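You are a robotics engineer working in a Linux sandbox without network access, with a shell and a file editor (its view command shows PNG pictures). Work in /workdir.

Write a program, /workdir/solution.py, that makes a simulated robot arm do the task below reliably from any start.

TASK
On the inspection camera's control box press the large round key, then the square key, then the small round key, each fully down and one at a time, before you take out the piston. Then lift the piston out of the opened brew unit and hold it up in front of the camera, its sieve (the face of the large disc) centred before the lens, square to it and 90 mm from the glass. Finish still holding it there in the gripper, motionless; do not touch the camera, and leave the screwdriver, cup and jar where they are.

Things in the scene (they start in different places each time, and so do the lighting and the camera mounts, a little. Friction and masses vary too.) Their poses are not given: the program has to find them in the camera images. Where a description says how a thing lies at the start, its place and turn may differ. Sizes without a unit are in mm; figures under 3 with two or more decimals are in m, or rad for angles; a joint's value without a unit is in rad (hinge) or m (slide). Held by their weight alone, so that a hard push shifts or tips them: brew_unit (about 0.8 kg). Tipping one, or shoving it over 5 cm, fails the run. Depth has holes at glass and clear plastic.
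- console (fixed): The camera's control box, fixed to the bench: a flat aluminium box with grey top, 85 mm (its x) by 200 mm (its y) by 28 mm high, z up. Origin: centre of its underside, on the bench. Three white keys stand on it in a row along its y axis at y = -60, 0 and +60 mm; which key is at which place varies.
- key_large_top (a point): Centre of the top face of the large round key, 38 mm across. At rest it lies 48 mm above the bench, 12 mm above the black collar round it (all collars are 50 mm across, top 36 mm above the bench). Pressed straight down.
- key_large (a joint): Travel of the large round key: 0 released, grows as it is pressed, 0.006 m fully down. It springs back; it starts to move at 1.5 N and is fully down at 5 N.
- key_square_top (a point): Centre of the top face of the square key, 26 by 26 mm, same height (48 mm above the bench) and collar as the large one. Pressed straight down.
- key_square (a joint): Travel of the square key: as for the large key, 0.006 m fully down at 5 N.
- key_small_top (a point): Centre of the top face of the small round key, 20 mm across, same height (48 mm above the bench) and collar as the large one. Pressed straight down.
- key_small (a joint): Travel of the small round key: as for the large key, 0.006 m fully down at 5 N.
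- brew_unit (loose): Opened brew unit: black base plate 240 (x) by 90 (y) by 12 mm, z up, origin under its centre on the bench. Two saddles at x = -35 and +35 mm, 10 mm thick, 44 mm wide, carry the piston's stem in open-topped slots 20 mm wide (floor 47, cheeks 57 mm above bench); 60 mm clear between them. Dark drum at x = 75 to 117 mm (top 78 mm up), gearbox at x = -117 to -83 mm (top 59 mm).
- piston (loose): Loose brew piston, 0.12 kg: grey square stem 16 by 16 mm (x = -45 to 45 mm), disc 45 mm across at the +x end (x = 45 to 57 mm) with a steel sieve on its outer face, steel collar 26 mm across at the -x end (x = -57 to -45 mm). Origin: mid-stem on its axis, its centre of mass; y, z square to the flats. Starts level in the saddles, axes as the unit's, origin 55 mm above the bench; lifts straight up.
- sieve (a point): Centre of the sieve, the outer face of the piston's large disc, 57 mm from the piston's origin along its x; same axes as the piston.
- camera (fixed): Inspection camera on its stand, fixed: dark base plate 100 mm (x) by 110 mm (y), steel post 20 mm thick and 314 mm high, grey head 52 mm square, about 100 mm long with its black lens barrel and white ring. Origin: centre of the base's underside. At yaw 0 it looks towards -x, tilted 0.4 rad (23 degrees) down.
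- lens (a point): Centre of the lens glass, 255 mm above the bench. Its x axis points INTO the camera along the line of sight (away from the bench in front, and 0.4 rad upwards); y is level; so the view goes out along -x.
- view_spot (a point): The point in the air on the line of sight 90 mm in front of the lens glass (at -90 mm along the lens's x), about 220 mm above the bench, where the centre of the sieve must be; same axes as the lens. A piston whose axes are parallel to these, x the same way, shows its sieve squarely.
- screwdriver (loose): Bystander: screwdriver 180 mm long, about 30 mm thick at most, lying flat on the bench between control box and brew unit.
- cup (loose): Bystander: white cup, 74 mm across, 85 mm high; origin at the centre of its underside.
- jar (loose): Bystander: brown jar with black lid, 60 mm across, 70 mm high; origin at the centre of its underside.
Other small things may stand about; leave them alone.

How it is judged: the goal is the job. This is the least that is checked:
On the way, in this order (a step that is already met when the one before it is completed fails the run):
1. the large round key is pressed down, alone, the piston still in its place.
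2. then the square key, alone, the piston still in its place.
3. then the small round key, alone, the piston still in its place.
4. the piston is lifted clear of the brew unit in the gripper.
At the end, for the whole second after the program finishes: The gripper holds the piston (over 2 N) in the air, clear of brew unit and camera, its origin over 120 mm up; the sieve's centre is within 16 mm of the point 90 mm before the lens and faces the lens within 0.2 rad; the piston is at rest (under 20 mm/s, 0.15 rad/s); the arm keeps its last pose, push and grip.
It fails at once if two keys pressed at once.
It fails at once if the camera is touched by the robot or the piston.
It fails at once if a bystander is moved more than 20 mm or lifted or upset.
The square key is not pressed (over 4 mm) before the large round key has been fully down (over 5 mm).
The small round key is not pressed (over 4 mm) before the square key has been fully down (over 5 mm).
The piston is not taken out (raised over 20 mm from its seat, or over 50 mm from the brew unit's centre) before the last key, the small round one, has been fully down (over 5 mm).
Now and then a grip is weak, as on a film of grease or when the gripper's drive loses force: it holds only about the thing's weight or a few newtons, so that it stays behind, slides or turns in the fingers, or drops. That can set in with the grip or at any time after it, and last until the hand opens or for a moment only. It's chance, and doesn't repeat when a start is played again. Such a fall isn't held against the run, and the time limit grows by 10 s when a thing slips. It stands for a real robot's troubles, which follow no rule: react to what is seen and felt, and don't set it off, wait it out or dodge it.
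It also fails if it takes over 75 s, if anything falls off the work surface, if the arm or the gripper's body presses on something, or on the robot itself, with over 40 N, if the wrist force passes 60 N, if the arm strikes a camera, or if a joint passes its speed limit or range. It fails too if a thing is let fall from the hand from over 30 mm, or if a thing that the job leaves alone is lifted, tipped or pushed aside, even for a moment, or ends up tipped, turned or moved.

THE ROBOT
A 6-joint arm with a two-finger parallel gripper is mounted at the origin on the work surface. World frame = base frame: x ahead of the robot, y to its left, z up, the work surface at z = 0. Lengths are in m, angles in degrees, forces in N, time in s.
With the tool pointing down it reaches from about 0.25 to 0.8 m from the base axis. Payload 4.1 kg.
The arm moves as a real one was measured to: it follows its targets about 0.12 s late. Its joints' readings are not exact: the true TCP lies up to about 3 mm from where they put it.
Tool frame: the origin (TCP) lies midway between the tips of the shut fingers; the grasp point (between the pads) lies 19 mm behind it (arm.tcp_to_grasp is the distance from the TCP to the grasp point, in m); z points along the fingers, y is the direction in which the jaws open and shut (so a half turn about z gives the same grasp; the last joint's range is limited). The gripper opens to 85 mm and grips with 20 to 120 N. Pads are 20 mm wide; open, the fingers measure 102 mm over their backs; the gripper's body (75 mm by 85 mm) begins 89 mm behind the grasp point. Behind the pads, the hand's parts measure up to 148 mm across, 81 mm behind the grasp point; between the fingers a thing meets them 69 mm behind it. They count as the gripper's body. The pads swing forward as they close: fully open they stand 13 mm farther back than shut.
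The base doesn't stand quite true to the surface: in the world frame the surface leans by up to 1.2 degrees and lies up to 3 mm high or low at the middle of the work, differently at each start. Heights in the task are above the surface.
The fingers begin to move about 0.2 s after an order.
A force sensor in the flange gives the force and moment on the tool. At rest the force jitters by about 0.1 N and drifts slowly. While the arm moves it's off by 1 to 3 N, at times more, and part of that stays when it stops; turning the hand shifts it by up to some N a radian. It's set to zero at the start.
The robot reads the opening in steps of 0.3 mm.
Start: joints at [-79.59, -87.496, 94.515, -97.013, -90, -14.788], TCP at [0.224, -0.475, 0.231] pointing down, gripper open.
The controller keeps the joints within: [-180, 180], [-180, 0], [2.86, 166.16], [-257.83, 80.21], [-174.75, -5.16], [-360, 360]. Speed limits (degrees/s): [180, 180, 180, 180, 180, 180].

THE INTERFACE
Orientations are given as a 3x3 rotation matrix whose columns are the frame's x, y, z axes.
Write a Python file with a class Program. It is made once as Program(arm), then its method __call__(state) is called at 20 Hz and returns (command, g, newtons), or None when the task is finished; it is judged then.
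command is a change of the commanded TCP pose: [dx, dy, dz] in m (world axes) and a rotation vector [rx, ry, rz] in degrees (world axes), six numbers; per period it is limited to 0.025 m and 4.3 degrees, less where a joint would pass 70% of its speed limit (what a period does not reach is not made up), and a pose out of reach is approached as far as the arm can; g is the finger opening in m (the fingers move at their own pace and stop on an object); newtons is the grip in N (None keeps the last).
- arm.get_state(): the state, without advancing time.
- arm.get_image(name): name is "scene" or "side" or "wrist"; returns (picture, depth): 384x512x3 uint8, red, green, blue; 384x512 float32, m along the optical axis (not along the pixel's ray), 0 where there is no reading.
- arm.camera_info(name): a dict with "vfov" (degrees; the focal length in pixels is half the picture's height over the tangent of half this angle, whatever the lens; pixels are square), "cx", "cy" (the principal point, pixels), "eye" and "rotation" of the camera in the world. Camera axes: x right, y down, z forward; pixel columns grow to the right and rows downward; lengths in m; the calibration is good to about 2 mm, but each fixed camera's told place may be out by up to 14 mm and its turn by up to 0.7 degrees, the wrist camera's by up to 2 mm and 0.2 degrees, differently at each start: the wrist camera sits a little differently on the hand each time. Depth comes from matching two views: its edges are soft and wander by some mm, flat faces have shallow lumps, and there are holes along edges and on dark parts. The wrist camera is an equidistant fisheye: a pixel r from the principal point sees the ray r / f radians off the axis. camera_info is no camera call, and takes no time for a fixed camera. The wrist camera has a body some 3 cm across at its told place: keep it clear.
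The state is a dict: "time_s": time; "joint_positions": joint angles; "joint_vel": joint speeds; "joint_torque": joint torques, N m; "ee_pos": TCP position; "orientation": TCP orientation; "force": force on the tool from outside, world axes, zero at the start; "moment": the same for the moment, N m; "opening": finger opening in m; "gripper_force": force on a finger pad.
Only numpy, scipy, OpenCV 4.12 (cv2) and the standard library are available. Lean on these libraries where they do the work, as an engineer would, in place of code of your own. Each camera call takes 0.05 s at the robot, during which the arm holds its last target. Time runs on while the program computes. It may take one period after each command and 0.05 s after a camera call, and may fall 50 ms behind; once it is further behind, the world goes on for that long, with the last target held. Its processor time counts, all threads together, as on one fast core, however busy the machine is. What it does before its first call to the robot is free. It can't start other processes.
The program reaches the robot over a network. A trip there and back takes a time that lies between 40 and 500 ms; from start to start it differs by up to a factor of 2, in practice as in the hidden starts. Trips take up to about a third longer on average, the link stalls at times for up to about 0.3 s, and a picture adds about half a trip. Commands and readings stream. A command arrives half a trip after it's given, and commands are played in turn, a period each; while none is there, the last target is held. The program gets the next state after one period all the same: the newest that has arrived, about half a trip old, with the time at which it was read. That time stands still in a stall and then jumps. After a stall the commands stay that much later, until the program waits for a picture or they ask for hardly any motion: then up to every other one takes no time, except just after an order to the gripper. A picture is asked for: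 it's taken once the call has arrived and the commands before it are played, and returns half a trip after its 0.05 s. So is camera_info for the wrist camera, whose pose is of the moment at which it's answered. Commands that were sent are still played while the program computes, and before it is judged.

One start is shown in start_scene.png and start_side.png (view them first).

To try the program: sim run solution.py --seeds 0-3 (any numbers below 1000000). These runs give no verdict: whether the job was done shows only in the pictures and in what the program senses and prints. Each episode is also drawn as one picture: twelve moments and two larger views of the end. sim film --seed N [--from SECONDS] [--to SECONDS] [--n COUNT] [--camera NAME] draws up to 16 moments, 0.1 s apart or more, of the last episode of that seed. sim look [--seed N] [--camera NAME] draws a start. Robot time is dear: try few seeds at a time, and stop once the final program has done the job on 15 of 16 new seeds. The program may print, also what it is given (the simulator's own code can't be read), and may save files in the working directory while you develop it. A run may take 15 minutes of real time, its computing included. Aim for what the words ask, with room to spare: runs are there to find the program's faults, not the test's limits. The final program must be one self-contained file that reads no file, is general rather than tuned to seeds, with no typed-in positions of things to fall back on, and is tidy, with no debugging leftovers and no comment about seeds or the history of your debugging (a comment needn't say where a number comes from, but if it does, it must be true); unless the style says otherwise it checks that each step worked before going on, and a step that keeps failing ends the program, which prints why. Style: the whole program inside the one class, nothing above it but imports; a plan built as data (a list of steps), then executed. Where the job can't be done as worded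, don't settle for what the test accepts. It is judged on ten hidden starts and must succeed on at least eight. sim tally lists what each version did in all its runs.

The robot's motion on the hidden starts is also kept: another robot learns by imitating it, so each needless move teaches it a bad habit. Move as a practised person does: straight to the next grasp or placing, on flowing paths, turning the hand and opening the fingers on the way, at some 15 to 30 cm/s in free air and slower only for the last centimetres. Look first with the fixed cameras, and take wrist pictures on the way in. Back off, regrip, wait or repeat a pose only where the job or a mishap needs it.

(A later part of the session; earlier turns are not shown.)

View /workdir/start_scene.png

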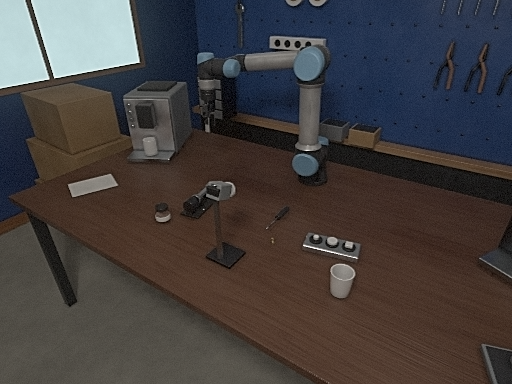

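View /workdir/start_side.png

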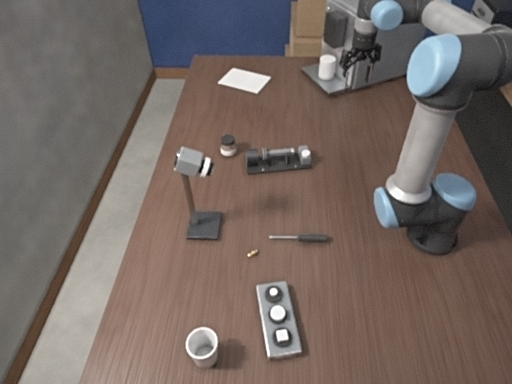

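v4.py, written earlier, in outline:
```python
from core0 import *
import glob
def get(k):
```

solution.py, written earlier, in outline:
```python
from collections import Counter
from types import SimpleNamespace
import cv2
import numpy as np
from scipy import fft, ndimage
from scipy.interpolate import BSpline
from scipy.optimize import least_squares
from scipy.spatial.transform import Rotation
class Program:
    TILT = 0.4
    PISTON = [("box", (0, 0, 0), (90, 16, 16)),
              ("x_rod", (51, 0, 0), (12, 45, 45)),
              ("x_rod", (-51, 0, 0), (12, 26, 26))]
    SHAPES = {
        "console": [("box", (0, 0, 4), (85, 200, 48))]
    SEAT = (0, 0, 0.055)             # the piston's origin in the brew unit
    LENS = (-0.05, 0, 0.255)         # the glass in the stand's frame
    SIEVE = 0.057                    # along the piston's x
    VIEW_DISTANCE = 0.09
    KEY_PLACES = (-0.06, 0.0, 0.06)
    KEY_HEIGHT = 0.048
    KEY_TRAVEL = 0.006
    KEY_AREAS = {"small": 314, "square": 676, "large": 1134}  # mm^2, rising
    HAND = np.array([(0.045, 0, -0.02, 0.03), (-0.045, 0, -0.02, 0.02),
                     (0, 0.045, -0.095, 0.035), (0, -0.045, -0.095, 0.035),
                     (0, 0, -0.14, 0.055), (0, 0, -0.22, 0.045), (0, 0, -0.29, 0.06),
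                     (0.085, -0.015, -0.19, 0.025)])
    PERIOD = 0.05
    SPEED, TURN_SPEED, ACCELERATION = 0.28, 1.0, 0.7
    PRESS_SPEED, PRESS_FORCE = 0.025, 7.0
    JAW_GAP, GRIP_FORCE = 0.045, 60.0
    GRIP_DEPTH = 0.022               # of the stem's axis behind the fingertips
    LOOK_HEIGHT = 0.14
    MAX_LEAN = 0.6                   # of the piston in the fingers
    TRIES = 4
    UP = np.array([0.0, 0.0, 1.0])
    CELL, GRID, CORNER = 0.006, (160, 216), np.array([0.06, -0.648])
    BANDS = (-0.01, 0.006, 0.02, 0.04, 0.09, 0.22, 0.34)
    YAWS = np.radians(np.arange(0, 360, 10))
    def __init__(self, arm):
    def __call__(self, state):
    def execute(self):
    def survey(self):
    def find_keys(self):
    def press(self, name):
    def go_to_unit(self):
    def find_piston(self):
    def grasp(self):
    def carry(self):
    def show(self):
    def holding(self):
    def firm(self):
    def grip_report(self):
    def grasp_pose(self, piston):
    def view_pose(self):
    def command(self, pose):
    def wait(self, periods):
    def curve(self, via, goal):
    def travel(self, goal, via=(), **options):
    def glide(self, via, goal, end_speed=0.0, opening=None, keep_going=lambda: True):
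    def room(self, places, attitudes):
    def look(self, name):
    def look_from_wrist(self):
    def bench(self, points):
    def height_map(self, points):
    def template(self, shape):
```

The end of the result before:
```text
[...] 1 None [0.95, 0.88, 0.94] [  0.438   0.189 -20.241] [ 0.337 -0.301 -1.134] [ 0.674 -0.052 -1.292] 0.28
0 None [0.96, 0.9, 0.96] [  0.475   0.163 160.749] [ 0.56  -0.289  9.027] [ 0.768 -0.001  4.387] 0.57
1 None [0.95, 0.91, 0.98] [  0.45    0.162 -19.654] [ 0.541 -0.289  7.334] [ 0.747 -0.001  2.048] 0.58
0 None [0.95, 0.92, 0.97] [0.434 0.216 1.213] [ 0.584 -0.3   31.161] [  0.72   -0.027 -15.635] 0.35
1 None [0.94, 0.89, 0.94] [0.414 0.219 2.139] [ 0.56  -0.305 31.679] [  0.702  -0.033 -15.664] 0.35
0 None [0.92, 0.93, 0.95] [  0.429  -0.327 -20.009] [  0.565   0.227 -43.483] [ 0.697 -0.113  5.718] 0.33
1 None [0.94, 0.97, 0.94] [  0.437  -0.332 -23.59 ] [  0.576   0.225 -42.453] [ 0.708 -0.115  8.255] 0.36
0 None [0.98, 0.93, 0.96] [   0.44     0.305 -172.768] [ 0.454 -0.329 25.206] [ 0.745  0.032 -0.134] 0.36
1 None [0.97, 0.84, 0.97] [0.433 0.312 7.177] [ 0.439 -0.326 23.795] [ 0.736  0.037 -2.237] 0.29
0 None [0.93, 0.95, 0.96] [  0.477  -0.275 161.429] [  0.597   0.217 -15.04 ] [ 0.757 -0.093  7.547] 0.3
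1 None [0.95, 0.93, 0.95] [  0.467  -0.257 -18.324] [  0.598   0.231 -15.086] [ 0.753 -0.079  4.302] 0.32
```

```bash
cd /workdir; cat > wrap.txt <<'E'


import pickle, time
Base = Program
class Program(Base):
    EXTRA = False
    def __init__(s, arm):
        s.log=[]; s.views=[]; s.step=''; s.fits=[]
        super().__init__(arm)
        def tag(name, act):
            def run():
                s.step=name; print('  [%.2f] %s'%(s.state['time_s'],name))
                return (yield from act())
            return run
        s.plan=[(n,tag(n,a),*r) for n,a,*r in s.plan]
    def execute(s):
        yield from super().execute()
        s.final=(s.target.copy(),s.held,dict(s.things))
        if s.EXTRA and s.held is not None:
            s.step='extra'; s.look('side')
            yield from s.glide([], s.target@s.pose((0,0,-0.075)))
            yield from s.wait(4); s.look('wrist')
    def look(s,name):
        v=super().look(name); s.views.append((name,s.step,s.state['time_s'],v,s.target.copy())); return v
    def best_fit(s,*a,**k):
        t=time.process_time(); r=super().best_fit(*a,**k); s.fits.append((s.step,r[0],r[1],time.process_time()-t)); return r
    def key_blob(s,y):
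        r=super().key_blob(y); s.fits.append(('key',r[1],r[0],0)); return r
    def __call__(s,st):
        r=super().__call__(st)
        s.log.append((st,s.target.copy(),s.step,s.opening))
        if r is None:
            print('shares',[(round(float(f[2]),2)) for f in s.fits])
            name='data/r_%d.pkl'%time.time_ns(); print(name)
            for v in s.views: v[3].points=np.float32(v[3].points)
            pickle.dump(dict(log=s.log,views=s.views,fits=s.fits,final=s.final,mount=s.mount,keys=s.keys,clutter=s.clutter),open(name,'wb'))
        return r
E
cat solution.py wrap.txt | sed 's/EXTRA = False/EXTRA = True/' > dev.py; sim run dev.py --seeds 0-3
```

```text
seed 0: ran (20.97 s, 0.18 s of it while the program computed)
  peaks (forces smoothed over 0.04 s; joint_speed as a share of its limit): {'wrist_N': 16.81, 'joint_speed': 0.22}
  printed:
      [0.00] survey the bench
      [0.00] find the keys
      [2.17] press the large key
      [4.76] press the square key
      [7.46] press the small key
      [10.01] go to the brew unit
      [13.38] find the piston
      [13.38] grasp the piston
      [14.98] carry it to the camera
      [16.83] show the sieve
    Done: the sieve is 1.5 mm and 0.001 rad off its spot.
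    shares [0.94, 0.95, 0.97, 0.97, 632.0, 292.0, 1077.0, 0.99, 1.0, 0.99, 1.0, 0.99, 1.0]
    data/r_1799216389744637386.pkl
seed 1: ran (22.12 s, 0.23 s of it while the program computed)
  peaks (forces smoothed over 0.04 s; joint_speed as a share of its limit): {'wrist_N': 15.32, 'joint_speed': 0.29}
  printed:
      [0.00] survey the bench
      [0.00] find the keys
      [4.02] press the large key
      [6.37] press the square key
      [9.02] press the small key
      [11.57] go to the brew unit
      [14.62] find the piston
      [14.62] grasp the piston
      [16.31] carry it to the camera
      [18.02] show the sieve
    18.4 s: could not show the sieve: no firm hold (opening 14 mm, grip 30 N)
      [18.37] find the piston
    18.4 s: could not find the piston: it was not seen
      [18.37] find the piston
    18.7 s: could not find the piston: it was not seen
      [18.70] find the piston
    19.0 s: could not find the piston: it was not seen
      [19.03] find the piston
    19.4 s: could not find the piston: it was not seen
    Stopping: 'find the piston' failed 4 times.
    shares [0.95, 0.89, 0.94, 0.97, 286.0, 1043.0, 625.0, 1.0, 1.0, 1.0, 0.0, 0.0, 0.0, 0.0]
    data/r_1799216390483332196.pkl
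seed 2: ran (21.13 s, 0.45 s of it while the program computed)
  peaks (forces smoothed over 0.04 s; joint_speed as a share of its limit): {'wrist_N': 15.62, 'joint_speed': 0.38}
  printed:
      [0.00] survey the bench
      [0.00] find the keys
      [2.38] press the large key
      [4.74] press the square key
      [7.29] press the small key
      [10.24] go to the brew unit
      [13.65] find the piston
      [13.65] grasp the piston
      [15.15] carry it to the camera
      [16.99] show the sieve
    Done: the sieve is 2.0 mm and 0.012 rad off its spot.
    shares [0.91, 0.92, 0.95, 0.98, 310.0, 1086.0, 648.0, 0.99, 1.0, 1.0, 1.0, 1.0, 1.0]
    data/r_1799216391839026579.pkl
seed 3: stopped at 17.96 s: the force at the wrist passed 60 N (17.96 s, 0.12 s of it while the program computed)
  peaks (forces smoothed over 0.04 s; joint_speed as a share of its limit): {'wrist_N': 75.16, 'joint_speed': 0.27}
  printed:
      [0.00] survey the bench
      [0.00] find the keys
      [3.62] press the large key
      [6.12] press the square key
      [8.88] press the small key
      [11.32] go to the brew unit
      [14.56] find the piston
      [14.56] grasp the piston
      [16.11] carry it to the camera
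    16.9 s: could not carry it to the camera: no firm hold (opening 0 mm, grip 0 N)
      [16.86] find the piston
      [17.18] grasp the piston
seed 0 drawn, picture: /workdir/pics/film_25_0.png
seed 1 drawn, picture: /workdir/pics/film_25_1.png
seed 2 drawn, picture: /workdir/pics/film_25_2.png
seed 3 drawn, picture: /workdir/pics/film_25_3.png
4 run
```

```bash
cd /workdir; cat > lg.py <<'E'
import pickle,sys,numpy as np
np.set_printoptions(precision=4,suppress=True,linewidth=200)
d=pickle.load(open(sys.argv[1],'rb'));a,b=map(float,sys.argv[2:4])
for st,T,step,g in d['log']:
    if a<=st['time_s']<=b: print('%-10s %.2f'%(step[:10],st['time_s']),T[:3,3],st['ee_pos'],st['force'].round(1),g,round(st['opening'],4),round(st['gripper_force'],1))
E
python3 lg.py data/r_1799216390483332196.pkl 15.9 20; python3 lg.py data/r_1799216389744637386.pkl 3 7.5; sim film --seed 3 --from 15.8 --to 17.9 --n 12 --camera wrist
```

View /workdir/pics/film_25_1.png

```text
grasp the  15.92 [ 0.5653 -0.2101  0.035 ] [ 0.5652 -0.2101  0.0363] [ 2.   3.9 -0.2] 0.0 0.0451 0.0
grasp the  15.97 [ 0.5653 -0.2101  0.035 ] [ 0.5652 -0.2101  0.0356] [1.8 3.7 0.2] 0.0 0.0451 0.0
grasp the  16.02 [ 0.5653 -0.2101  0.035 ] [ 0.5653 -0.2101  0.0352] [1.9 3.6 0.4] 0.0 0.0451 0.0
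grasp the  16.07 [ 0.5653 -0.2101  0.035 ] [ 0.5653 -0.2101  0.0351] [1.7 3.6 0.3] 0.0 0.0435 0.0
grasp the  16.12 [ 0.5653 -0.2101  0.035 ] [ 0.5653 -0.2101  0.0351] [1.8 3.6 0.3] 0.0 0.0367 0.0
grasp the  16.16 [ 0.5653 -0.2101  0.035 ] [ 0.5653 -0.2101  0.0351] [1.8 3.5 0.2] 0.0 0.0304 0.0
grasp the  16.22 [ 0.5653 -0.2101  0.035 ] [ 0.5653 -0.2101  0.035 ] [1.8 3.3 0.5] 0.0 0.0215 0.0
grasp the  16.27 [ 0.5653 -0.2101  0.035 ] [ 0.5653 -0.2102  0.0351] [-0.8  5.5 11.6] 0.0 0.0144 29.9
carry it t 16.31 [ 0.5653 -0.2101  0.0359] [ 0.5655 -0.2103  0.0354] [1.6 3.9 3.5] 0.0 0.0128 61.7
carry it t 16.37 [ 0.5653 -0.2101  0.0385] [ 0.5655 -0.2103  0.0354] [1.6 3.8 3.8] 0.0 0.0128 61.7
carry it t 16.42 [ 0.5653 -0.2101  0.0428] [ 0.5655 -0.2103  0.0354] [1.8 4.  3.7] 0.0 0.0128 61.7
carry it t 16.47 [ 0.5653 -0.2101  0.0488] [ 0.5655 -0.2103  0.0354] [1.8 3.8 3.7] 0.0 0.0128 61.8
carry it t 16.51 [ 0.5653 -0.2101  0.0566] [ 0.5655 -0.2103  0.0354] [2.4 3.3 1.6] 0.0 0.0128 61.6
carry it t 16.56 [ 0.5653 -0.2101  0.0661] [ 0.5653 -0.2101  0.0356] [ 1.8  3.7 -2. ] 0.0 0.0144 31.9
carry it t 16.62 [ 0.5653 -0.2101  0.0773] [ 0.5651 -0.21    0.037 ] [ 2.1  3.9 -2.1] 0.0 0.0144 29.6
carry it t 16.67 [ 0.5653 -0.2101  0.0887] [ 0.565  -0.21    0.0399] [ 1.8  3.3 -2.5] 0.0 0.0144 29.6
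carry it t 16.72 [ 0.5653 -0.2101  0.0985] [ 0.565  -0.21    0.0444] [ 1.8  3.9 -2.8] 0.0 0.0144 29.6
carry it t 16.77 [ 0.5653 -0.2101  0.1066] [ 0.565  -0.21    0.0506] [ 2.   3.5 -2.8] 0.0 0.0144 29.6
carry it t 16.82 [ 0.565  -0.2089  0.1136] [ 0.5651 -0.21    0.0585] [ 1.8  4.2 -3.2] 0.0 0.0144 29.6
carry it t 16.87 [ 0.5642 -0.2061  0.1205] [ 0.5652 -0.2101  0.068 ] [ 2.2  3.7 -3. ] 0.0 0.0144 29.6
carry it t 16.91 [ 0.5628 -0.2012  0.1274] [ 0.5653 -0.2101  0.0767] [ 2.4  3.4 -2. ] 0.0 0.0144 29.6
carry it t 16.97 [ 0.5608 -0.1942  0.1344] [ 0.5654 -0.2102  0.0887] [ 1.8  2.9 -0.1] 0.0 0.0144 29.6
carry it t 17.01 [ 0.5581 -0.1848  0.1412] [ 0.5655 -0.2102  0.0966] [ 2.4  3.2 -0.9] 0.0 0.0144 29.6
carry it t 17.07 [ 0.5549 -0.1734  0.1475] [ 0.5653 -0.2095  0.1062] [ 1.7  3.1 -1.8] 0.0 0.0144 29.6
carry it t 17.12 [ 0.5517 -0.162   0.1527] [ 0.5647 -0.2077  0.1137] [ 2.5  2.7 -1.8] 0.0 0.0144 29.6
carry it t 17.17 [ 0.5487 -0.1513  0.1568] [ 0.5637 -0.2043  0.1208] [ 2.9  2.9 -1.7] 0.0 0.0144 29.6
carry it t 17.22 [ 0.5458 -0.1411  0.1603] [ 0.5623 -0.199   0.1278] [ 2.9  2.3 -2.1] 0.0 0.0144 29.6
carry it t 17.27 [ 0.543  -0.1311  0.1633] [ 0.5603 -0.1917  0.1347] [ 2.7  1.6 -2. ] 0.0 0.0144 29.6
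carry it t 17.32 [ 0.5401 -0.121   0.1661] [ 0.5577 -0.1823  0.1413] [ 2.9  2.7 -1.7] 0.0 0.0144 29.6
carry it t 17.37 [ 0.5372 -0.1107  0.1687] [ 0.5548 -0.1719  0.1473] [ 2.   3.1 -1.5] 0.0 0.0144 29.6
carry it t 17.42 [ 0.5344 -0.1008  0.171 ] [ 0.5518 -0.1612  0.1524] [ 1.5  3.9 -1.1] 0.0 0.0144 29.6
carry it t 17.47 [ 0.5318 -0.0916  0.173 ] [ 0.5488 -0.1507  0.1566] [ 2.1  4.4 -0.6] 0.0 0.0144 29.6
carry it t 17.52 [ 0.5294 -0.0832  0.1746] [ 0.5458 -0.1404  0.1602] [ 1.9  4.9 -0.6] 0.0 0.0144 29.6
carry it t 17.57 [ 0.5274 -0.076   0.176 ] [ 0.5429 -0.1302  0.1634] [ 0.9  4.8 -0.6] 0.0 0.0144 29.6
carry it t 17.62 [ 0.5257 -0.0701  0.1771] [ 0.5399 -0.1201  0.1662] [ 0.4  5.1 -0.7] 0.0 0.0144 29.6
carry it t 17.67 [ 0.5244 -0.0654  0.1779] [ 0.5371 -0.1101  0.1687] [ 0.4  4.8 -0.1] 0.0 0.0144 29.6
carry it t 17.72 [ 0.5233 -0.0617  0.1785] [ 0.5343 -0.1005  0.1709] [ 1.   6.  -0.3] 0.0 0.0144 29.6
carry it t 17.77 [ 0.5225 -0.0587  0.179 ] [ 0.5317 -0.0915  0.1728] [-0.6  5.2  0.1] 0.0 0.0144 29.6
carry it t 17.82 [ 0.5218 -0.0563  0.1794] [ 0.5294 -0.0834  0.1744] [ 0.   5.6 -0.9] 0.0 0.0144 29.6
carry it t 17.87 [ 0.5215 -0.0552  0.1796] [ 0.5274 -0.0765  0.1758] [0.5 5.4 0.3] 0.0 0.0144 29.6
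carry it t 17.92 [ 0.5212 -0.0541  0.1798] [ 0.5258 -0.0708  0.1768] [ 0.2  5.7 -0.1] 0.0 0.0144 29.6
carry it t 17.97 [ 0.5209 -0.053   0.1799] [ 0.5244 -0.066   0.1777] [ 0.2  5.6 -0.1] 0.0 0.0144 29.6
show the s 18.02 [ 0.5209 -0.053   0.1799] [ 0.5233 -0.0622  0.1783] [-0.2  5.4  0.1] 0.0 0.0144 29.6
show the s 18.07 [ 0.5209 -0.053   0.1799] [ 0.5225 -0.0592  0.1788] [0.  5.8 0.4] 0.0 0.0144 29.6
find the p 18.11 [ 0.5209 -0.053   0.1799] [ 0.522  -0.0573  0.1791] [0.3 5.4 0.2] 0.0 0.0144 29.6
find the p 18.42 [ 0.5209 -0.053   0.1799] [ 0.5208 -0.0531  0.1798] [-0.2  4.9  0.2] 0.0 0.0144 29.6
find the p 18.47 [ 0.5209 -0.053   0.1799] [ 0.5208 -0.053   0.1798] [-0.1  4.8  0.4] 0.0 0.0144 29.6
find the p 18.75 [ 0.5209 -0.053   0.1799] [ 0.5208 -0.053   0.1798] [-0.   4.8  0.2] 0.0 0.0144 29.6
find the p 18.80 [ 0.5209 -0.053   0.1799] [ 0.5208 -0.053   0.1798] [-0.1  4.8  0.1] 0.0 0.0144 29.6
find the p 19.08 [ 0.5209 -0.053   0.1799] [ 0.5208 -0.053   0.1798] [-0.1  4.9  0.3] 0.0 0.0144 29.6
extra      19.13 [ 0.5206 -0.0531  0.1807] [ 0.5208 -0.053   0.1798] [0.1 5.  0.2] 0.0 0.0144 29.6
extra      19.58 [ 0.5197 -0.0534  0.183 ] [ 0.5208 -0.053   0.1798] [-0.   4.9  0.2] 0.0 0.0144 29.6
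extra      19.62 [ 0.5182 -0.0538  0.1867] [ 0.5208 -0.053   0.1798] [-0.1  4.7  0.1] 0.0 0.0144 29.6
extra      19.68 [ 0.5161 -0.0543  0.192 ] [ 0.5207 -0.053   0.1798] [-0.3  4.7 -0.1] 0.0 0.0144 29.6
extra      19.73 [ 0.5135 -0.0551  0.1988] [ 0.5204 -0.0531  0.1804] [-0.   4.9 -0.4] 0.0 0.0144 29.6
extra      19.78 [ 0.5102 -0.056   0.2072] [ 0.5198 -0.0532  0.1819] [ 0.5  4.6 -0.5] 0.0 0.0144 29.6
extra      19.82 [ 0.5067 -0.0569  0.2162] [ 0.5189 -0.0535  0.1841] [ 0.7  5.1 -0.9] 0.0 0.0144 29.6
extra      19.88 [ 0.5037 -0.0577  0.2239] [ 0.517  -0.054   0.1889] [ 0.4  5.4 -1. ] 0.0 0.0144 29.6
extra      19.93 [ 0.5013 -0.0584  0.2301] [ 0.5148 -0.0546  0.1946] [ 0.2  5.3 -1.2] 0.0 0.0144 29.6
extra      19.98 [ 0.4993 -0.0589  0.2351] [ 0.5121 -0.0554  0.2017] [-0.6  5.6 -0.8] 0.0 0.0144 29.6
press the  3.01 [ 0.4196 -0.2157  0.0754] [ 0.4065 -0.2322  0.0926] [-5.6 -1.4  0. ] 0.0 0.0 0.0
press the  3.06 [ 0.4196 -0.2157  0.0716] [ 0.4111 -0.2265  0.0883] [-4.4 -0.5  0.3] 0.0 0.0 0.0
press the  3.12 [ 0.4196 -0.2156  0.0676] [ 0.415  -0.2214  0.0839] [-4.5 -0.6 -0.4] 0.0 0.0 0.0
press the  3.16 [ 0.4196 -0.2156  0.0644] [ 0.417  -0.2189  0.0812] [-4.9 -0.5 -0.4] 0.0 0.0 0.0
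press the  3.22 [ 0.4196 -0.2155  0.0619] [ 0.4186 -0.217   0.0778] [-5.  -1.   0.8] 0.0 0.0 0.0
press the  3.26 [ 0.4196 -0.2155  0.0599] [ 0.4191 -0.2163  0.0751] [-4.8 -0.6  0.7] 0.0 0.0 0.0
press the  3.32 [ 0.4196 -0.2155  0.0582] [ 0.4195 -0.2159  0.071 ] [-4.9 -1.5  0.2] 0.0 0.0 0.0
press the  3.36 [ 0.4196 -0.2155  0.0582] [ 0.4195 -0.2157  0.0682] [-5.3 -1.4 -0. ] 0.0 0.0 0.0
press the  3.41 [ 0.4196 -0.2155  0.0582] [ 0.4195 -0.2156  0.0651] [-5.6 -1.   0.1] 0.0 0.0 0.0
press the  3.46 [ 0.4196 -0.2155  0.057 ] [ 0.4195 -0.2155  0.0625] [-5.3 -0.6  0.4] 0.0 0.0 0.0
press the  3.51 [ 0.4196 -0.2155  0.0557] [ 0.4196 -0.2155  0.0605] [-4.9 -0.7 -0.3] 0.0 0.0 0.0
press the  3.56 [ 0.4196 -0.2155  0.0545] [ 0.4195 -0.2155  0.0592] [-5.2 -1.  -0.2] 0.0 0.0 0.0
press the  3.61 [ 0.4196 -0.2154  0.0532] [ 0.4195 -0.2155  0.0586] [-5.3 -0.8 -0.1] 0.0 0.0 0.0
press the  3.66 [ 0.4196 -0.2154  0.052 ] [ 0.4196 -0.2155  0.0579] [-5.2 -1.1  0.2] 0.0 0.0 0.0
press the  3.72 [ 0.4196 -0.2154  0.0507] [ 0.4196 -0.2155  0.0567] [-5.2 -0.9  0.1] 0.0 0.0 0.0
press the  3.76 [ 0.4196 -0.2154  0.0496] [ 0.4196 -0.2155  0.0558] [-5.1 -0.9  0.3] 0.0 0.0 0.0
press the  3.81 [ 0.4196 -0.2154  0.0484] [ 0.4196 -0.2155  0.0546] [-5.1 -1.1  0.1] 0.0 0.0 0.0
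press the  3.86 [ 0.4196 -0.2154  0.0471] [ 0.4196 -0.2154  0.0533] [-5.1 -1.1  0.5] 0.0 0.0 0.0
press the  3.91 [ 0.4196 -0.2153  0.0459] [ 0.4196 -0.2154  0.0521] [-4.9 -0.7  0.1] 0.0 0.0 0.0
press the  3.96 [ 0.4196 -0.2153  0.0447] [ 0.4196 -0.2154  0.0509] [-5.2 -0.8  0.4] 0.0 0.0 0.0
press the  4.01 [ 0.4196 -0.2153  0.0435] [ 0.4196 -0.2154  0.0497] [-5.1 -0.5  0.3] 0.0 0.0 0.0
press the  4.06 [ 0.4196 -0.2153  0.0435] [ 0.4196 -0.2154  0.0485] [-5.7 -0.3  2.3] 0.0 0.0 0.8
press the  4.11 [ 0.4196 -0.2153  0.0435] [ 0.4196 -0.2154  0.0473] [-5.8 -0.2  2.8] 0.0 0.0 1.2
press the  4.16 [ 0.4196 -0.2153  0.0435] [ 0.4196 -0.2154  0.0461] [-6.2 -0.6  3.3] 0.0 0.0 1.5
press the  4.20 [ 0.4196 -0.2153  0.0435] [ 0.4196 -0.2154  0.0451] [-6.1 -0.1  3.9] 0.0 0.0 1.8
press the  4.26 [ 0.4196 -0.2153  0.0433] [ 0.4196 -0.2154  0.0442] [-5.9 -0.4  4.2] 0.0 0.0 2.0
press the  4.31 [ 0.4196 -0.2153  0.0432] [ 0.4196 -0.2154  0.0439] [-6.3  0.   4.1] 0.0 0.0 2.1
press the  4.36 [ 0.4196 -0.2153  0.043 ] [ 0.4196 -0.2154  0.0437] [-6.6  0.2  4.3] 0.0 0.0 2.2
press the  4.41 [ 0.4196 -0.2153  0.0429] [ 0.4196 -0.2154  0.0437] [-6.7  0.3  4.6] 0.0 0.0 2.2
press the  4.46 [ 0.4196 -0.2153  0.0427] [ 0.4197 -0.2154  0.0436] [-6.8  0.2  4.6] 0.0 0.0 2.2
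press the  4.52 [ 0.4196 -0.2153  0.0426] [ 0.4197 -0.2154  0.0434] [-6.9  0.2  4.6] 0.0 0.0 2.2
press the  4.57 [ 0.4196 -0.2153  0.0424] [ 0.4197 -0.2154  0.0433] [-6.8  0.2  4.8] 0.0 0.0 2.3
press the  4.61 [ 0.4196 -0.2153  0.0423] [ 0.4197 -0.2154  0.0432] [-7.1  0.4  4.9] 0.0 0.0 2.3
press the  4.67 [ 0.4196 -0.2153  0.0421] [ 0.4197 -0.2154  0.043 ] [-7.1  0.1  4.8] 0.0 0.0 2.4
press the  4.71 [ 0.4196 -0.2153  0.042 ] [ 0.4197 -0.2154  0.0429] [-7.3  0.5  6.5] 0.0 0.0 3.1
press the  4.76 [ 0.4196 -0.2153  0.0428] [ 0.4197 -0.2154  0.0428] [-8.7  1.6  9.8] 0.0 0.0 4.8
press the  4.82 [ 0.4196 -0.2153  0.0454] [ 0.4197 -0.2154  0.0428] [-9.9  2.5 13. ] 0.0 0.0 6.4
press the  4.85 [ 0.4196 -0.2154  0.0497] [ 0.4197 -0.2154  0.0427] [-10.5   2.8  14.7] 0.0 0.0 7.3
press the  4.91 [ 0.4196 -0.2155  0.0557] [ 0.4197 -0.2154  0.0427] [-10.9   3.3  15.8] 0.0 0.0 7.9
press the  4.95 [ 0.4196 -0.2155  0.0623] [ 0.4196 -0.2154  0.0429] [-8.4  1.6  7.5] 0.0 0.0 3.8
press the  5.01 [ 0.4196 -0.2156  0.0671] [ 0.4196 -0.2153  0.0441] [-5.8 -0.6  3.2] 0.0 0.0 2.0
press the  5.06 [ 0.4194 -0.2162  0.0705] [ 0.4196 -0.2154  0.0466] [-5.1 -1.3  1.1] 0.0 0.0 1.2
press the  5.11 [ 0.4185 -0.2185  0.0736] [ 0.4195 -0.2154  0.0507] [-5.7 -0.9 -1.4] 0.0 0.0 0.0
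press the  5.17 [ 0.4169 -0.2229  0.0766] [ 0.4196 -0.2155  0.0568] [-5.6 -1.9 -0.8] 0.0 0.0 0.0
press the  5.21 [ 0.4144 -0.2294  0.079 ] [ 0.4196 -0.2156  0.0613] [-5.  -1.3 -0.3] 0.0 0.0 0.0
press the  5.27 [ 0.4113 -0.2376  0.081 ] [ 0.4195 -0.2161  0.0666] [-4.5 -1.  -0. ] 0.0 0.0 0.0
press the  5.32 [ 0.4076 -0.2476  0.0825] [ 0.419  -0.2175  0.0703] [-4.6 -0.1 -0.9] 0.0 0.0 0.0
press the  5.37 [ 0.4032 -0.2592  0.0837] [ 0.4179 -0.2204  0.0736] [-4.7  0.3  0.2] 0.0 0.0 0.0
press the  5.42 [ 0.3983 -0.2721  0.0844] [ 0.4162 -0.2252  0.0764] [-4.9  0.6 -0.7] 0.0 0.0 0.0
press the  5.46 [ 0.3936 -0.2847  0.0848] [ 0.4142 -0.2305  0.0785] [-5.1  0.2  0.2] 0.0 0.0 0.0
press the  5.51 [ 0.3894 -0.2959  0.0847] [ 0.4112 -0.2385  0.0805] [-4.9 -0.2  0.4] 0.0 0.0 0.0
press the  5.56 [ 0.3858 -0.3054  0.0842] [ 0.4076 -0.2483  0.0821] [-4.5  0.3  0.8] 0.0 0.0 0.0
press the  5.62 [ 0.3828 -0.3132  0.0832] [ 0.4027 -0.2615  0.0834] [-5.2  0.2  0.4] 0.0 0.0 0.0
press the  5.66 [ 0.3805 -0.3193  0.0817] [ 0.399  -0.2715  0.0841] [-4.5 -0.4  0.4] 0.0 0.0 0.0
press the  5.71 [ 0.3789 -0.3236  0.0797] [ 0.3946 -0.2832  0.0845] [-4.6 -1.8  0.8] 0.0 0.0 0.0
press the  5.76 [ 0.3781 -0.3258  0.0774] [ 0.3905 -0.294   0.0844] [-5.1 -1.7  0.2] 0.0 0.0 0.0
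press the  5.82 [ 0.3779 -0.3263  0.0746] [ 0.3863 -0.3048  0.0838] [-5.1 -1.6  0.5] 0.0 0.0 0.0
press the  5.86 [ 0.3779 -0.3262  0.0704] [ 0.3838 -0.3113  0.0829] [-5.1 -1.7  0.3] 0.0 0.0 0.0
press the  5.91 [ 0.3779 -0.3262  0.0664] [ 0.3814 -0.3174  0.0815] [-5.1 -1.8  0.5] 0.0 0.0 0.0
press the  5.96 [ 0.3779 -0.3261  0.0631] [ 0.3798 -0.3217  0.0795] [-5.1 -1.4  0.5] 0.0 0.0 0.0
press the  6.01 [ 0.3779 -0.3261  0.0605] [ 0.3788 -0.3242  0.0772] [-5.2 -0.8  0.8] 0.0 0.0 0.0
press the  6.07 [ 0.3779 -0.3261  0.0584] [ 0.3782 -0.3255  0.0734] [-5.  -0.7  0.8] 0.0 0.0 0.0
press the  6.10 [ 0.3779 -0.3261  0.0568] [ 0.3781 -0.3259  0.0711] [-5.  -0.5  0.5] 0.0 0.0 0.0
press the  6.16 [ 0.3779 -0.3261  0.0568] [ 0.378  -0.326   0.0669] [-5.3 -0.8  0.3] 0.0 0.0 0.0
press the  6.21 [ 0.3779 -0.3261  0.0568] [ 0.3779 -0.3261  0.0638] [-5.3 -1.3  0.1] 0.0 0.0 0.0
press the  6.26 [ 0.3779 -0.326   0.0556] [ 0.3779 -0.3261  0.0612] [-5.4 -1.1  0.2] 0.0 0.0 0.0
press the  6.31 [ 0.3779 -0.326   0.0543] [ 0.3779 -0.3261  0.0591] [-5.4 -1.  -0.1] 0.0 0.0 0.0
press the  6.36 [ 0.3779 -0.326   0.0531] [ 0.3779 -0.326   0.0578] [-5.  -0.9 -0. ] 0.0 0.0 0.0
press the  6.41 [ 0.3779 -0.326   0.0518] [ 0.3779 -0.326   0.0571] [-5.  -0.9  0.5] 0.0 0.0 0.0
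press the  6.47 [ 0.3779 -0.326   0.0506] [ 0.378  -0.3261  0.0563] [-5.3 -0.9  0.7] 0.0 0.0 0.0
press the  6.51 [ 0.3779 -0.326   0.0493] [ 0.378  -0.3261  0.0555] [-5.6 -1.1  0.5] 0.0 0.0 0.0
press the  6.56 [ 0.3779 -0.3259  0.0481] [ 0.378  -0.326   0.0543] [-5.5 -1.3  0.2] 0.0 0.0 0.0
press the  6.61 [ 0.378  -0.3259  0.0469] [ 0.378  -0.326   0.0531] [-5.1 -0.8  0.2] 0.0 0.0 0.0
press the  6.66 [ 0.378  -0.3259  0.0457] [ 0.378  -0.326   0.0519] [-4.8 -0.6  0.5] 0.0 0.0 0.0
press the  6.72 [ 0.378  -0.3259  0.0445] [ 0.378  -0.326   0.0505] [-5.  -1.   0.4] 0.0 0.0 0.0
press the  6.77 [ 0.378  -0.3259  0.0432] [ 0.378  -0.3259  0.0492] [-5.2 -1.   0.2] 0.0 0.0 0.0
press the  6.81 [ 0.378  -0.3259  0.042 ] [ 0.378  -0.3259  0.0482] [-5.1 -1.1  0.2] 0.0 0.0 0.0
press the  6.86 [ 0.378  -0.3259  0.042 ] [ 0.378 -0.326  0.047] [-5.7 -0.3  2.2] 0.0 -0.0 0.9
press the  6.91 [ 0.378  -0.3259  0.042 ] [ 0.378  -0.326   0.0459] [-6.1  0.2  3.1] 0.0 -0.0 1.2
press the  6.96 [ 0.378  -0.3259  0.042 ] [ 0.378  -0.3259  0.0447] [-6.3  0.   3.6] 0.0 -0.0 1.6
press the  7.01 [ 0.378  -0.3259  0.042 ] [ 0.378  -0.3259  0.0435] [-6.1 -0.1  4. ] 0.0 -0.0 1.9
press the  7.06 [ 0.378  -0.3259  0.0419] [ 0.378  -0.3259  0.0428] [-6.2  0.2  4.3] 0.0 -0.0 2.1
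press the  7.11 [ 0.378  -0.3259  0.0417] [ 0.378  -0.3259  0.0425] [-6.5  0.6  4.6] 0.0 -0.0 2.2
press the  7.16 [ 0.378  -0.3259  0.0416] [ 0.378  -0.3259  0.0423] [-6.4  0.7  5. ] 0.0 -0.0 2.2
press the  7.21 [ 0.378  -0.3259  0.0414] [ 0.378  -0.3259  0.0423] [-6.7  0.7  4.9] 0.0 -0.0 2.2
press the  7.26 [ 0.378  -0.3259  0.0413] [ 0.378  -0.3259  0.0422] [-6.6  0.8  4.9] 0.0 -0.0 2.3
press the  7.31 [ 0.378  -0.3259  0.0411] [ 0.378  -0.3259  0.0421] [-6.4  0.7  4.9] 0.0 -0.0 2.3
press the  7.36 [ 0.378  -0.3259  0.041 ] [ 0.378  -0.3259  0.0419] [-6.5  0.7  5. ] 0.0 -0.0 2.3
press the  7.41 [ 0.378  -0.3259  0.0408] [ 0.378  -0.3259  0.0418] [-6.7  0.7  5.2] 0.0 -0.0 2.4
press the  7.46 [ 0.378  -0.3259  0.0417] [ 0.378  -0.3259  0.0417] [-7.5  1.8  8.7] 0.0 -0.0 4.1
picture: /workdir/pics/part_0_3.png
```

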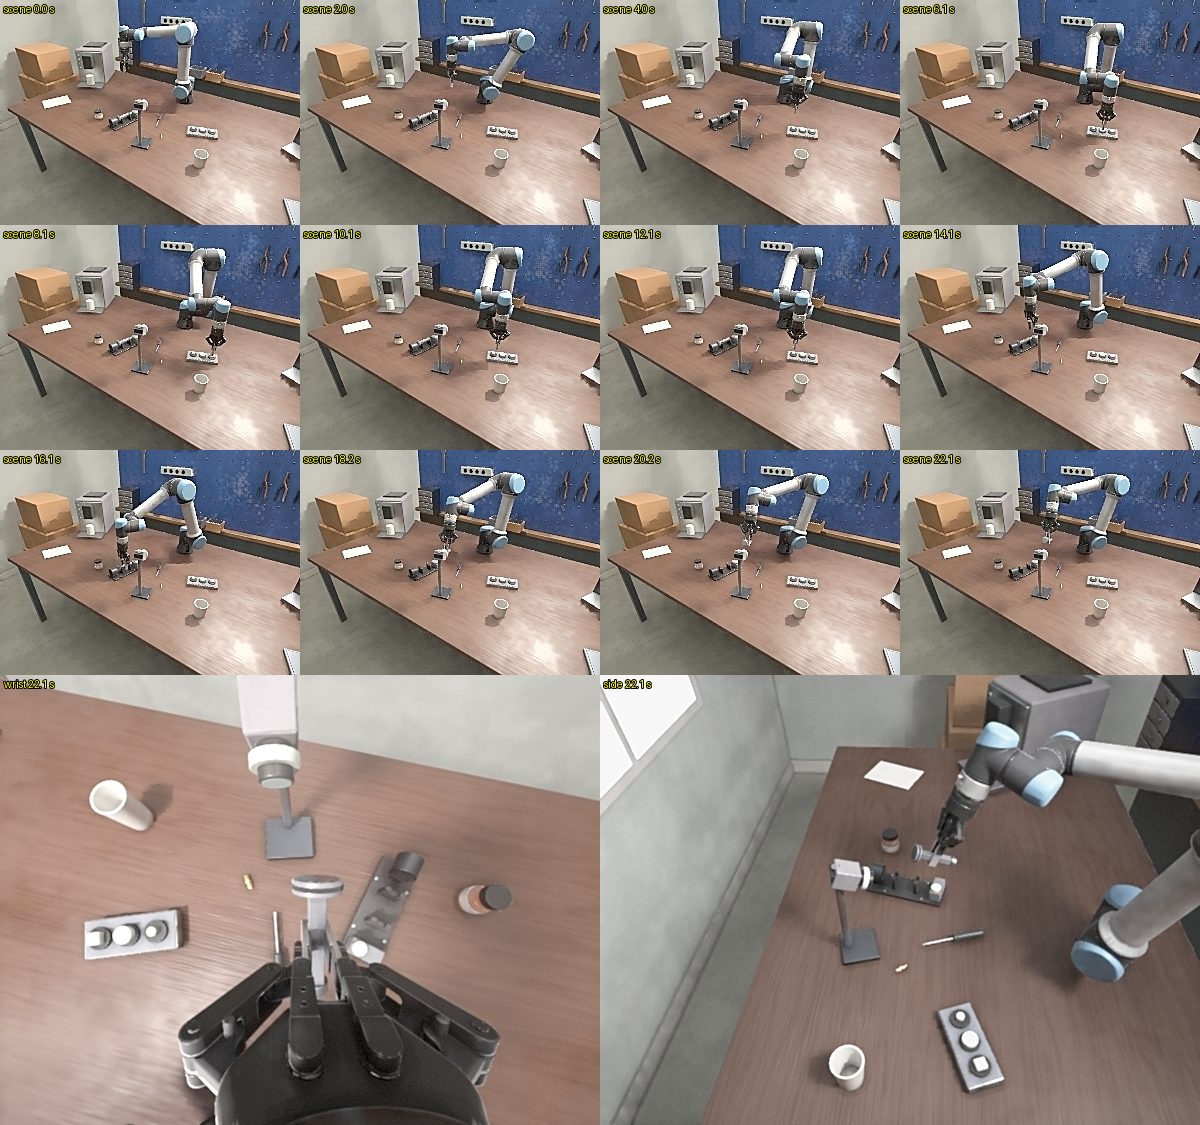

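View /workdir/pics/part_0_3.png

```bash
cd /workdir; cat > chk.py <<'E'
import pickle,sys,glob,numpy as np,cv2
from solution import Program
np.set_printoptions(precision=4,suppress=True,linewidth=200)
P=Program(None);ims=[]
for f in sys.argv[1:]:
    d=pickle.load(open(f,'rb'));T,held,things=d['final']
    print(f,'held',held[:3,3]*1e3,np.degrees(np.arcsin(held[2,0])).round(2))
    for n,step,t,v,tg in d['views']:
        if n=='wrist':
            h=v.camera@np.linalg.inv(d['mount']);print('  ',step,round(t,2),'cam-vs-target mm',(h[:3,3]-tg[:3,3])*1e3)
            ims.append(v.picture[...,::-1])
    n,step,t,v,tg=d['views'][-1]
    if step=='extra':
        pts=np.float64(v.points);S=things['stand'];pts=pts[P.local(S,pts)[:,2]>0.225]
        head=P.SHAPES['stand'][2:]
        Q=P.fit(head,S,pts,[0,1,2,5],(0.015,0.006),0.0015,False)
        L=P.pose(P.LENS,(0,-.4,0));Lq=Q@L
        pis=T@held;s=pis@[0.057,0,0,1]
        print('   head-only check: sieve in lens frame mm',P.local(Lq,s[:3])*1e3,'angle',np.arccos(Lq[:3,0]@pis[:3,0]).round(3))
while len(ims)%5: ims.append(ims[0]*0)
cv2.imwrite('pics/c.png',cv2.resize(np.vstack([np.hstack(ims[i:i+5]) for i in range(0,len(ims),5)]),None,fx=.75,fy=.75))
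E
python3 chk.py data/r_*.pkl
```

View /workdir/pics/c.png

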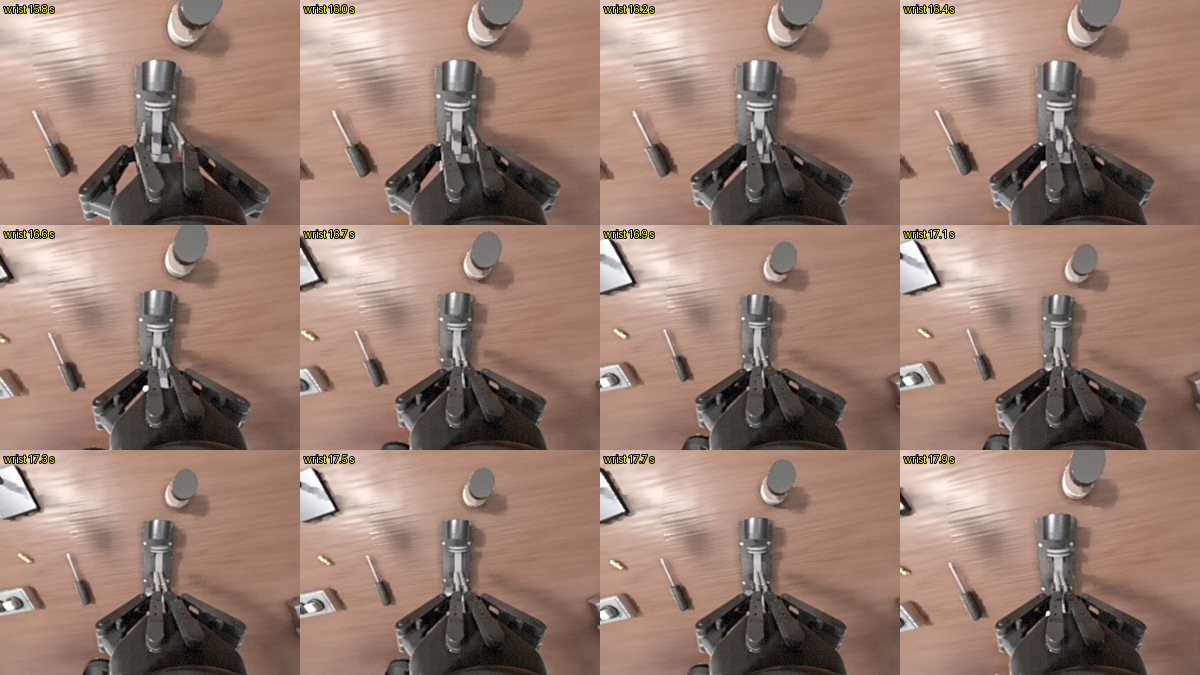

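```text
data/r_1799216389744637386.pkl held [ -2.4623   1.1973 -20.7531] 0.19
   find the keys 1.9 cam-vs-target mm [-0.0175 -0.0228  0.0178]
   go to the brew unit 13.11 cam-vs-target mm [-0.0121 -0.0666 -0.0167]
   show the sieve 16.93 cam-vs-target mm [-0.1378  0.083  -0.1911]
   show the sieve 17.91 cam-vs-target mm [-0.1111  0.0279 -0.1844]
   extra 19.37 cam-vs-target mm [-0.0755  0.0068 -0.1736]
   head-only check: sieve in lens frame mm [-88.906   -2.0735   1.4677] angle 0.009
data/r_1799216390483332196.pkl held [  0.  -0. -22.] -0.0
   find the keys 3.74 cam-vs-target mm [-0.027  -0.0503 -0.0064]
   go to the brew unit 14.37 cam-vs-target mm [-0.0328  0.0497 -0.0215]
   show the sieve 18.11 cam-vs-target mm [-0.0653 -0.0909 -0.1501]
   find the piston 18.47 cam-vs-target mm [-0.0961  0.0267 -0.1537]
   find the piston 18.8 cam-vs-target mm [-0.0962  0.027  -0.1541]
   find the piston 19.13 cam-vs-target mm [-0.0962  0.027  -0.1541]
   extra 20.53 cam-vs-target mm [-0.0754  0.0201 -0.1556]
   head-only check: sieve in lens frame mm [-92.4432 -36.1961   0.5905] angle 0.052
data/r_1799216391839026579.pkl held [  2.3298   1.2989 -22.0451] 0.05
   find the keys 2.14 cam-vs-target mm [-0.037  -0.0057  0.0076]
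   go to the brew unit 13.39 cam-vs-target mm [-0.0287 -0.1305 -0.0124]
   show the sieve 17.1 cam-vs-target mm [-0.1693  0.1046 -0.2305]
   show the sieve 18.14 cam-vs-target mm [-0.1395  0.0678 -0.2214]
   extra 19.52 cam-vs-target mm [-0.0505  0.0198 -0.2081]
   head-only check: sieve in lens frame mm [-88.7993  -3.426   -0.7437] angle 0.025
```

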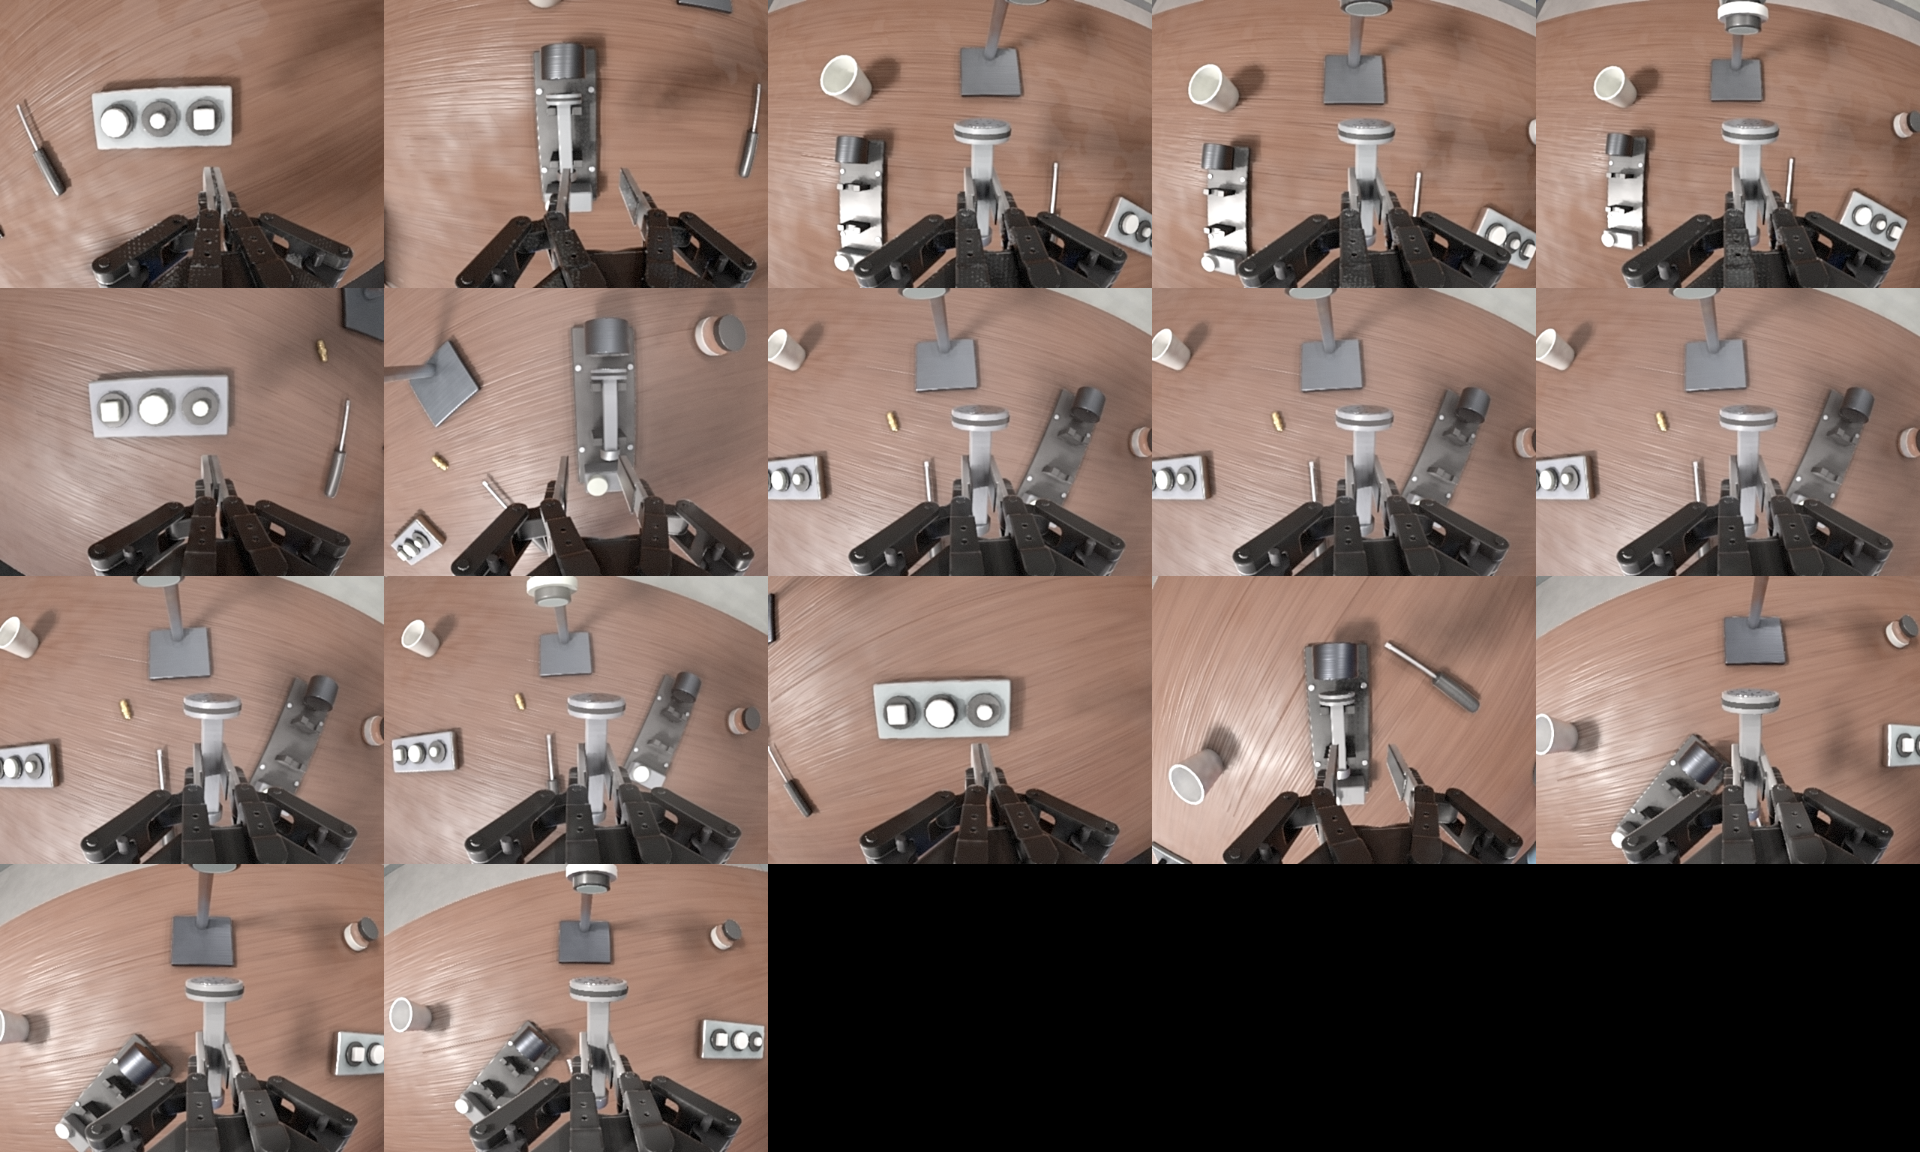

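```bash
cd /workdir; cat > v5.py <<'E'
from v4 import *
ims=[]
for k in ('stand2','lift'):
    (im,z),c,st=shots[k];P=C.cloud(z,c,True);col=im[z>0]
    Q=(P-st['ee_pos'])@st['orientation'];Q[:,2]*=-1;m=(Q[:,2]>-.02)&(abs(Q[:,0])<.07)
    hc=cv2.applyColorMap(np.clip((Q[:,0]+.03)/.07*255,0,255).astype(np.uint8)[:,None],cv2.COLORMAP_TURBO)[:,0,::-1]
    ims.append(np.hstack([ortho(Q[m],hc[m],1,2,(-.09,.09),(-.02,.13),4000),ortho(Q[m],hc[m],0,2,(-.07,.07),(-.02,.13),4000)]))
cv2.imwrite('pics/o.png',np.vstack(ims))
E
python3 v5.py
```

View /workdir/pics/o.png

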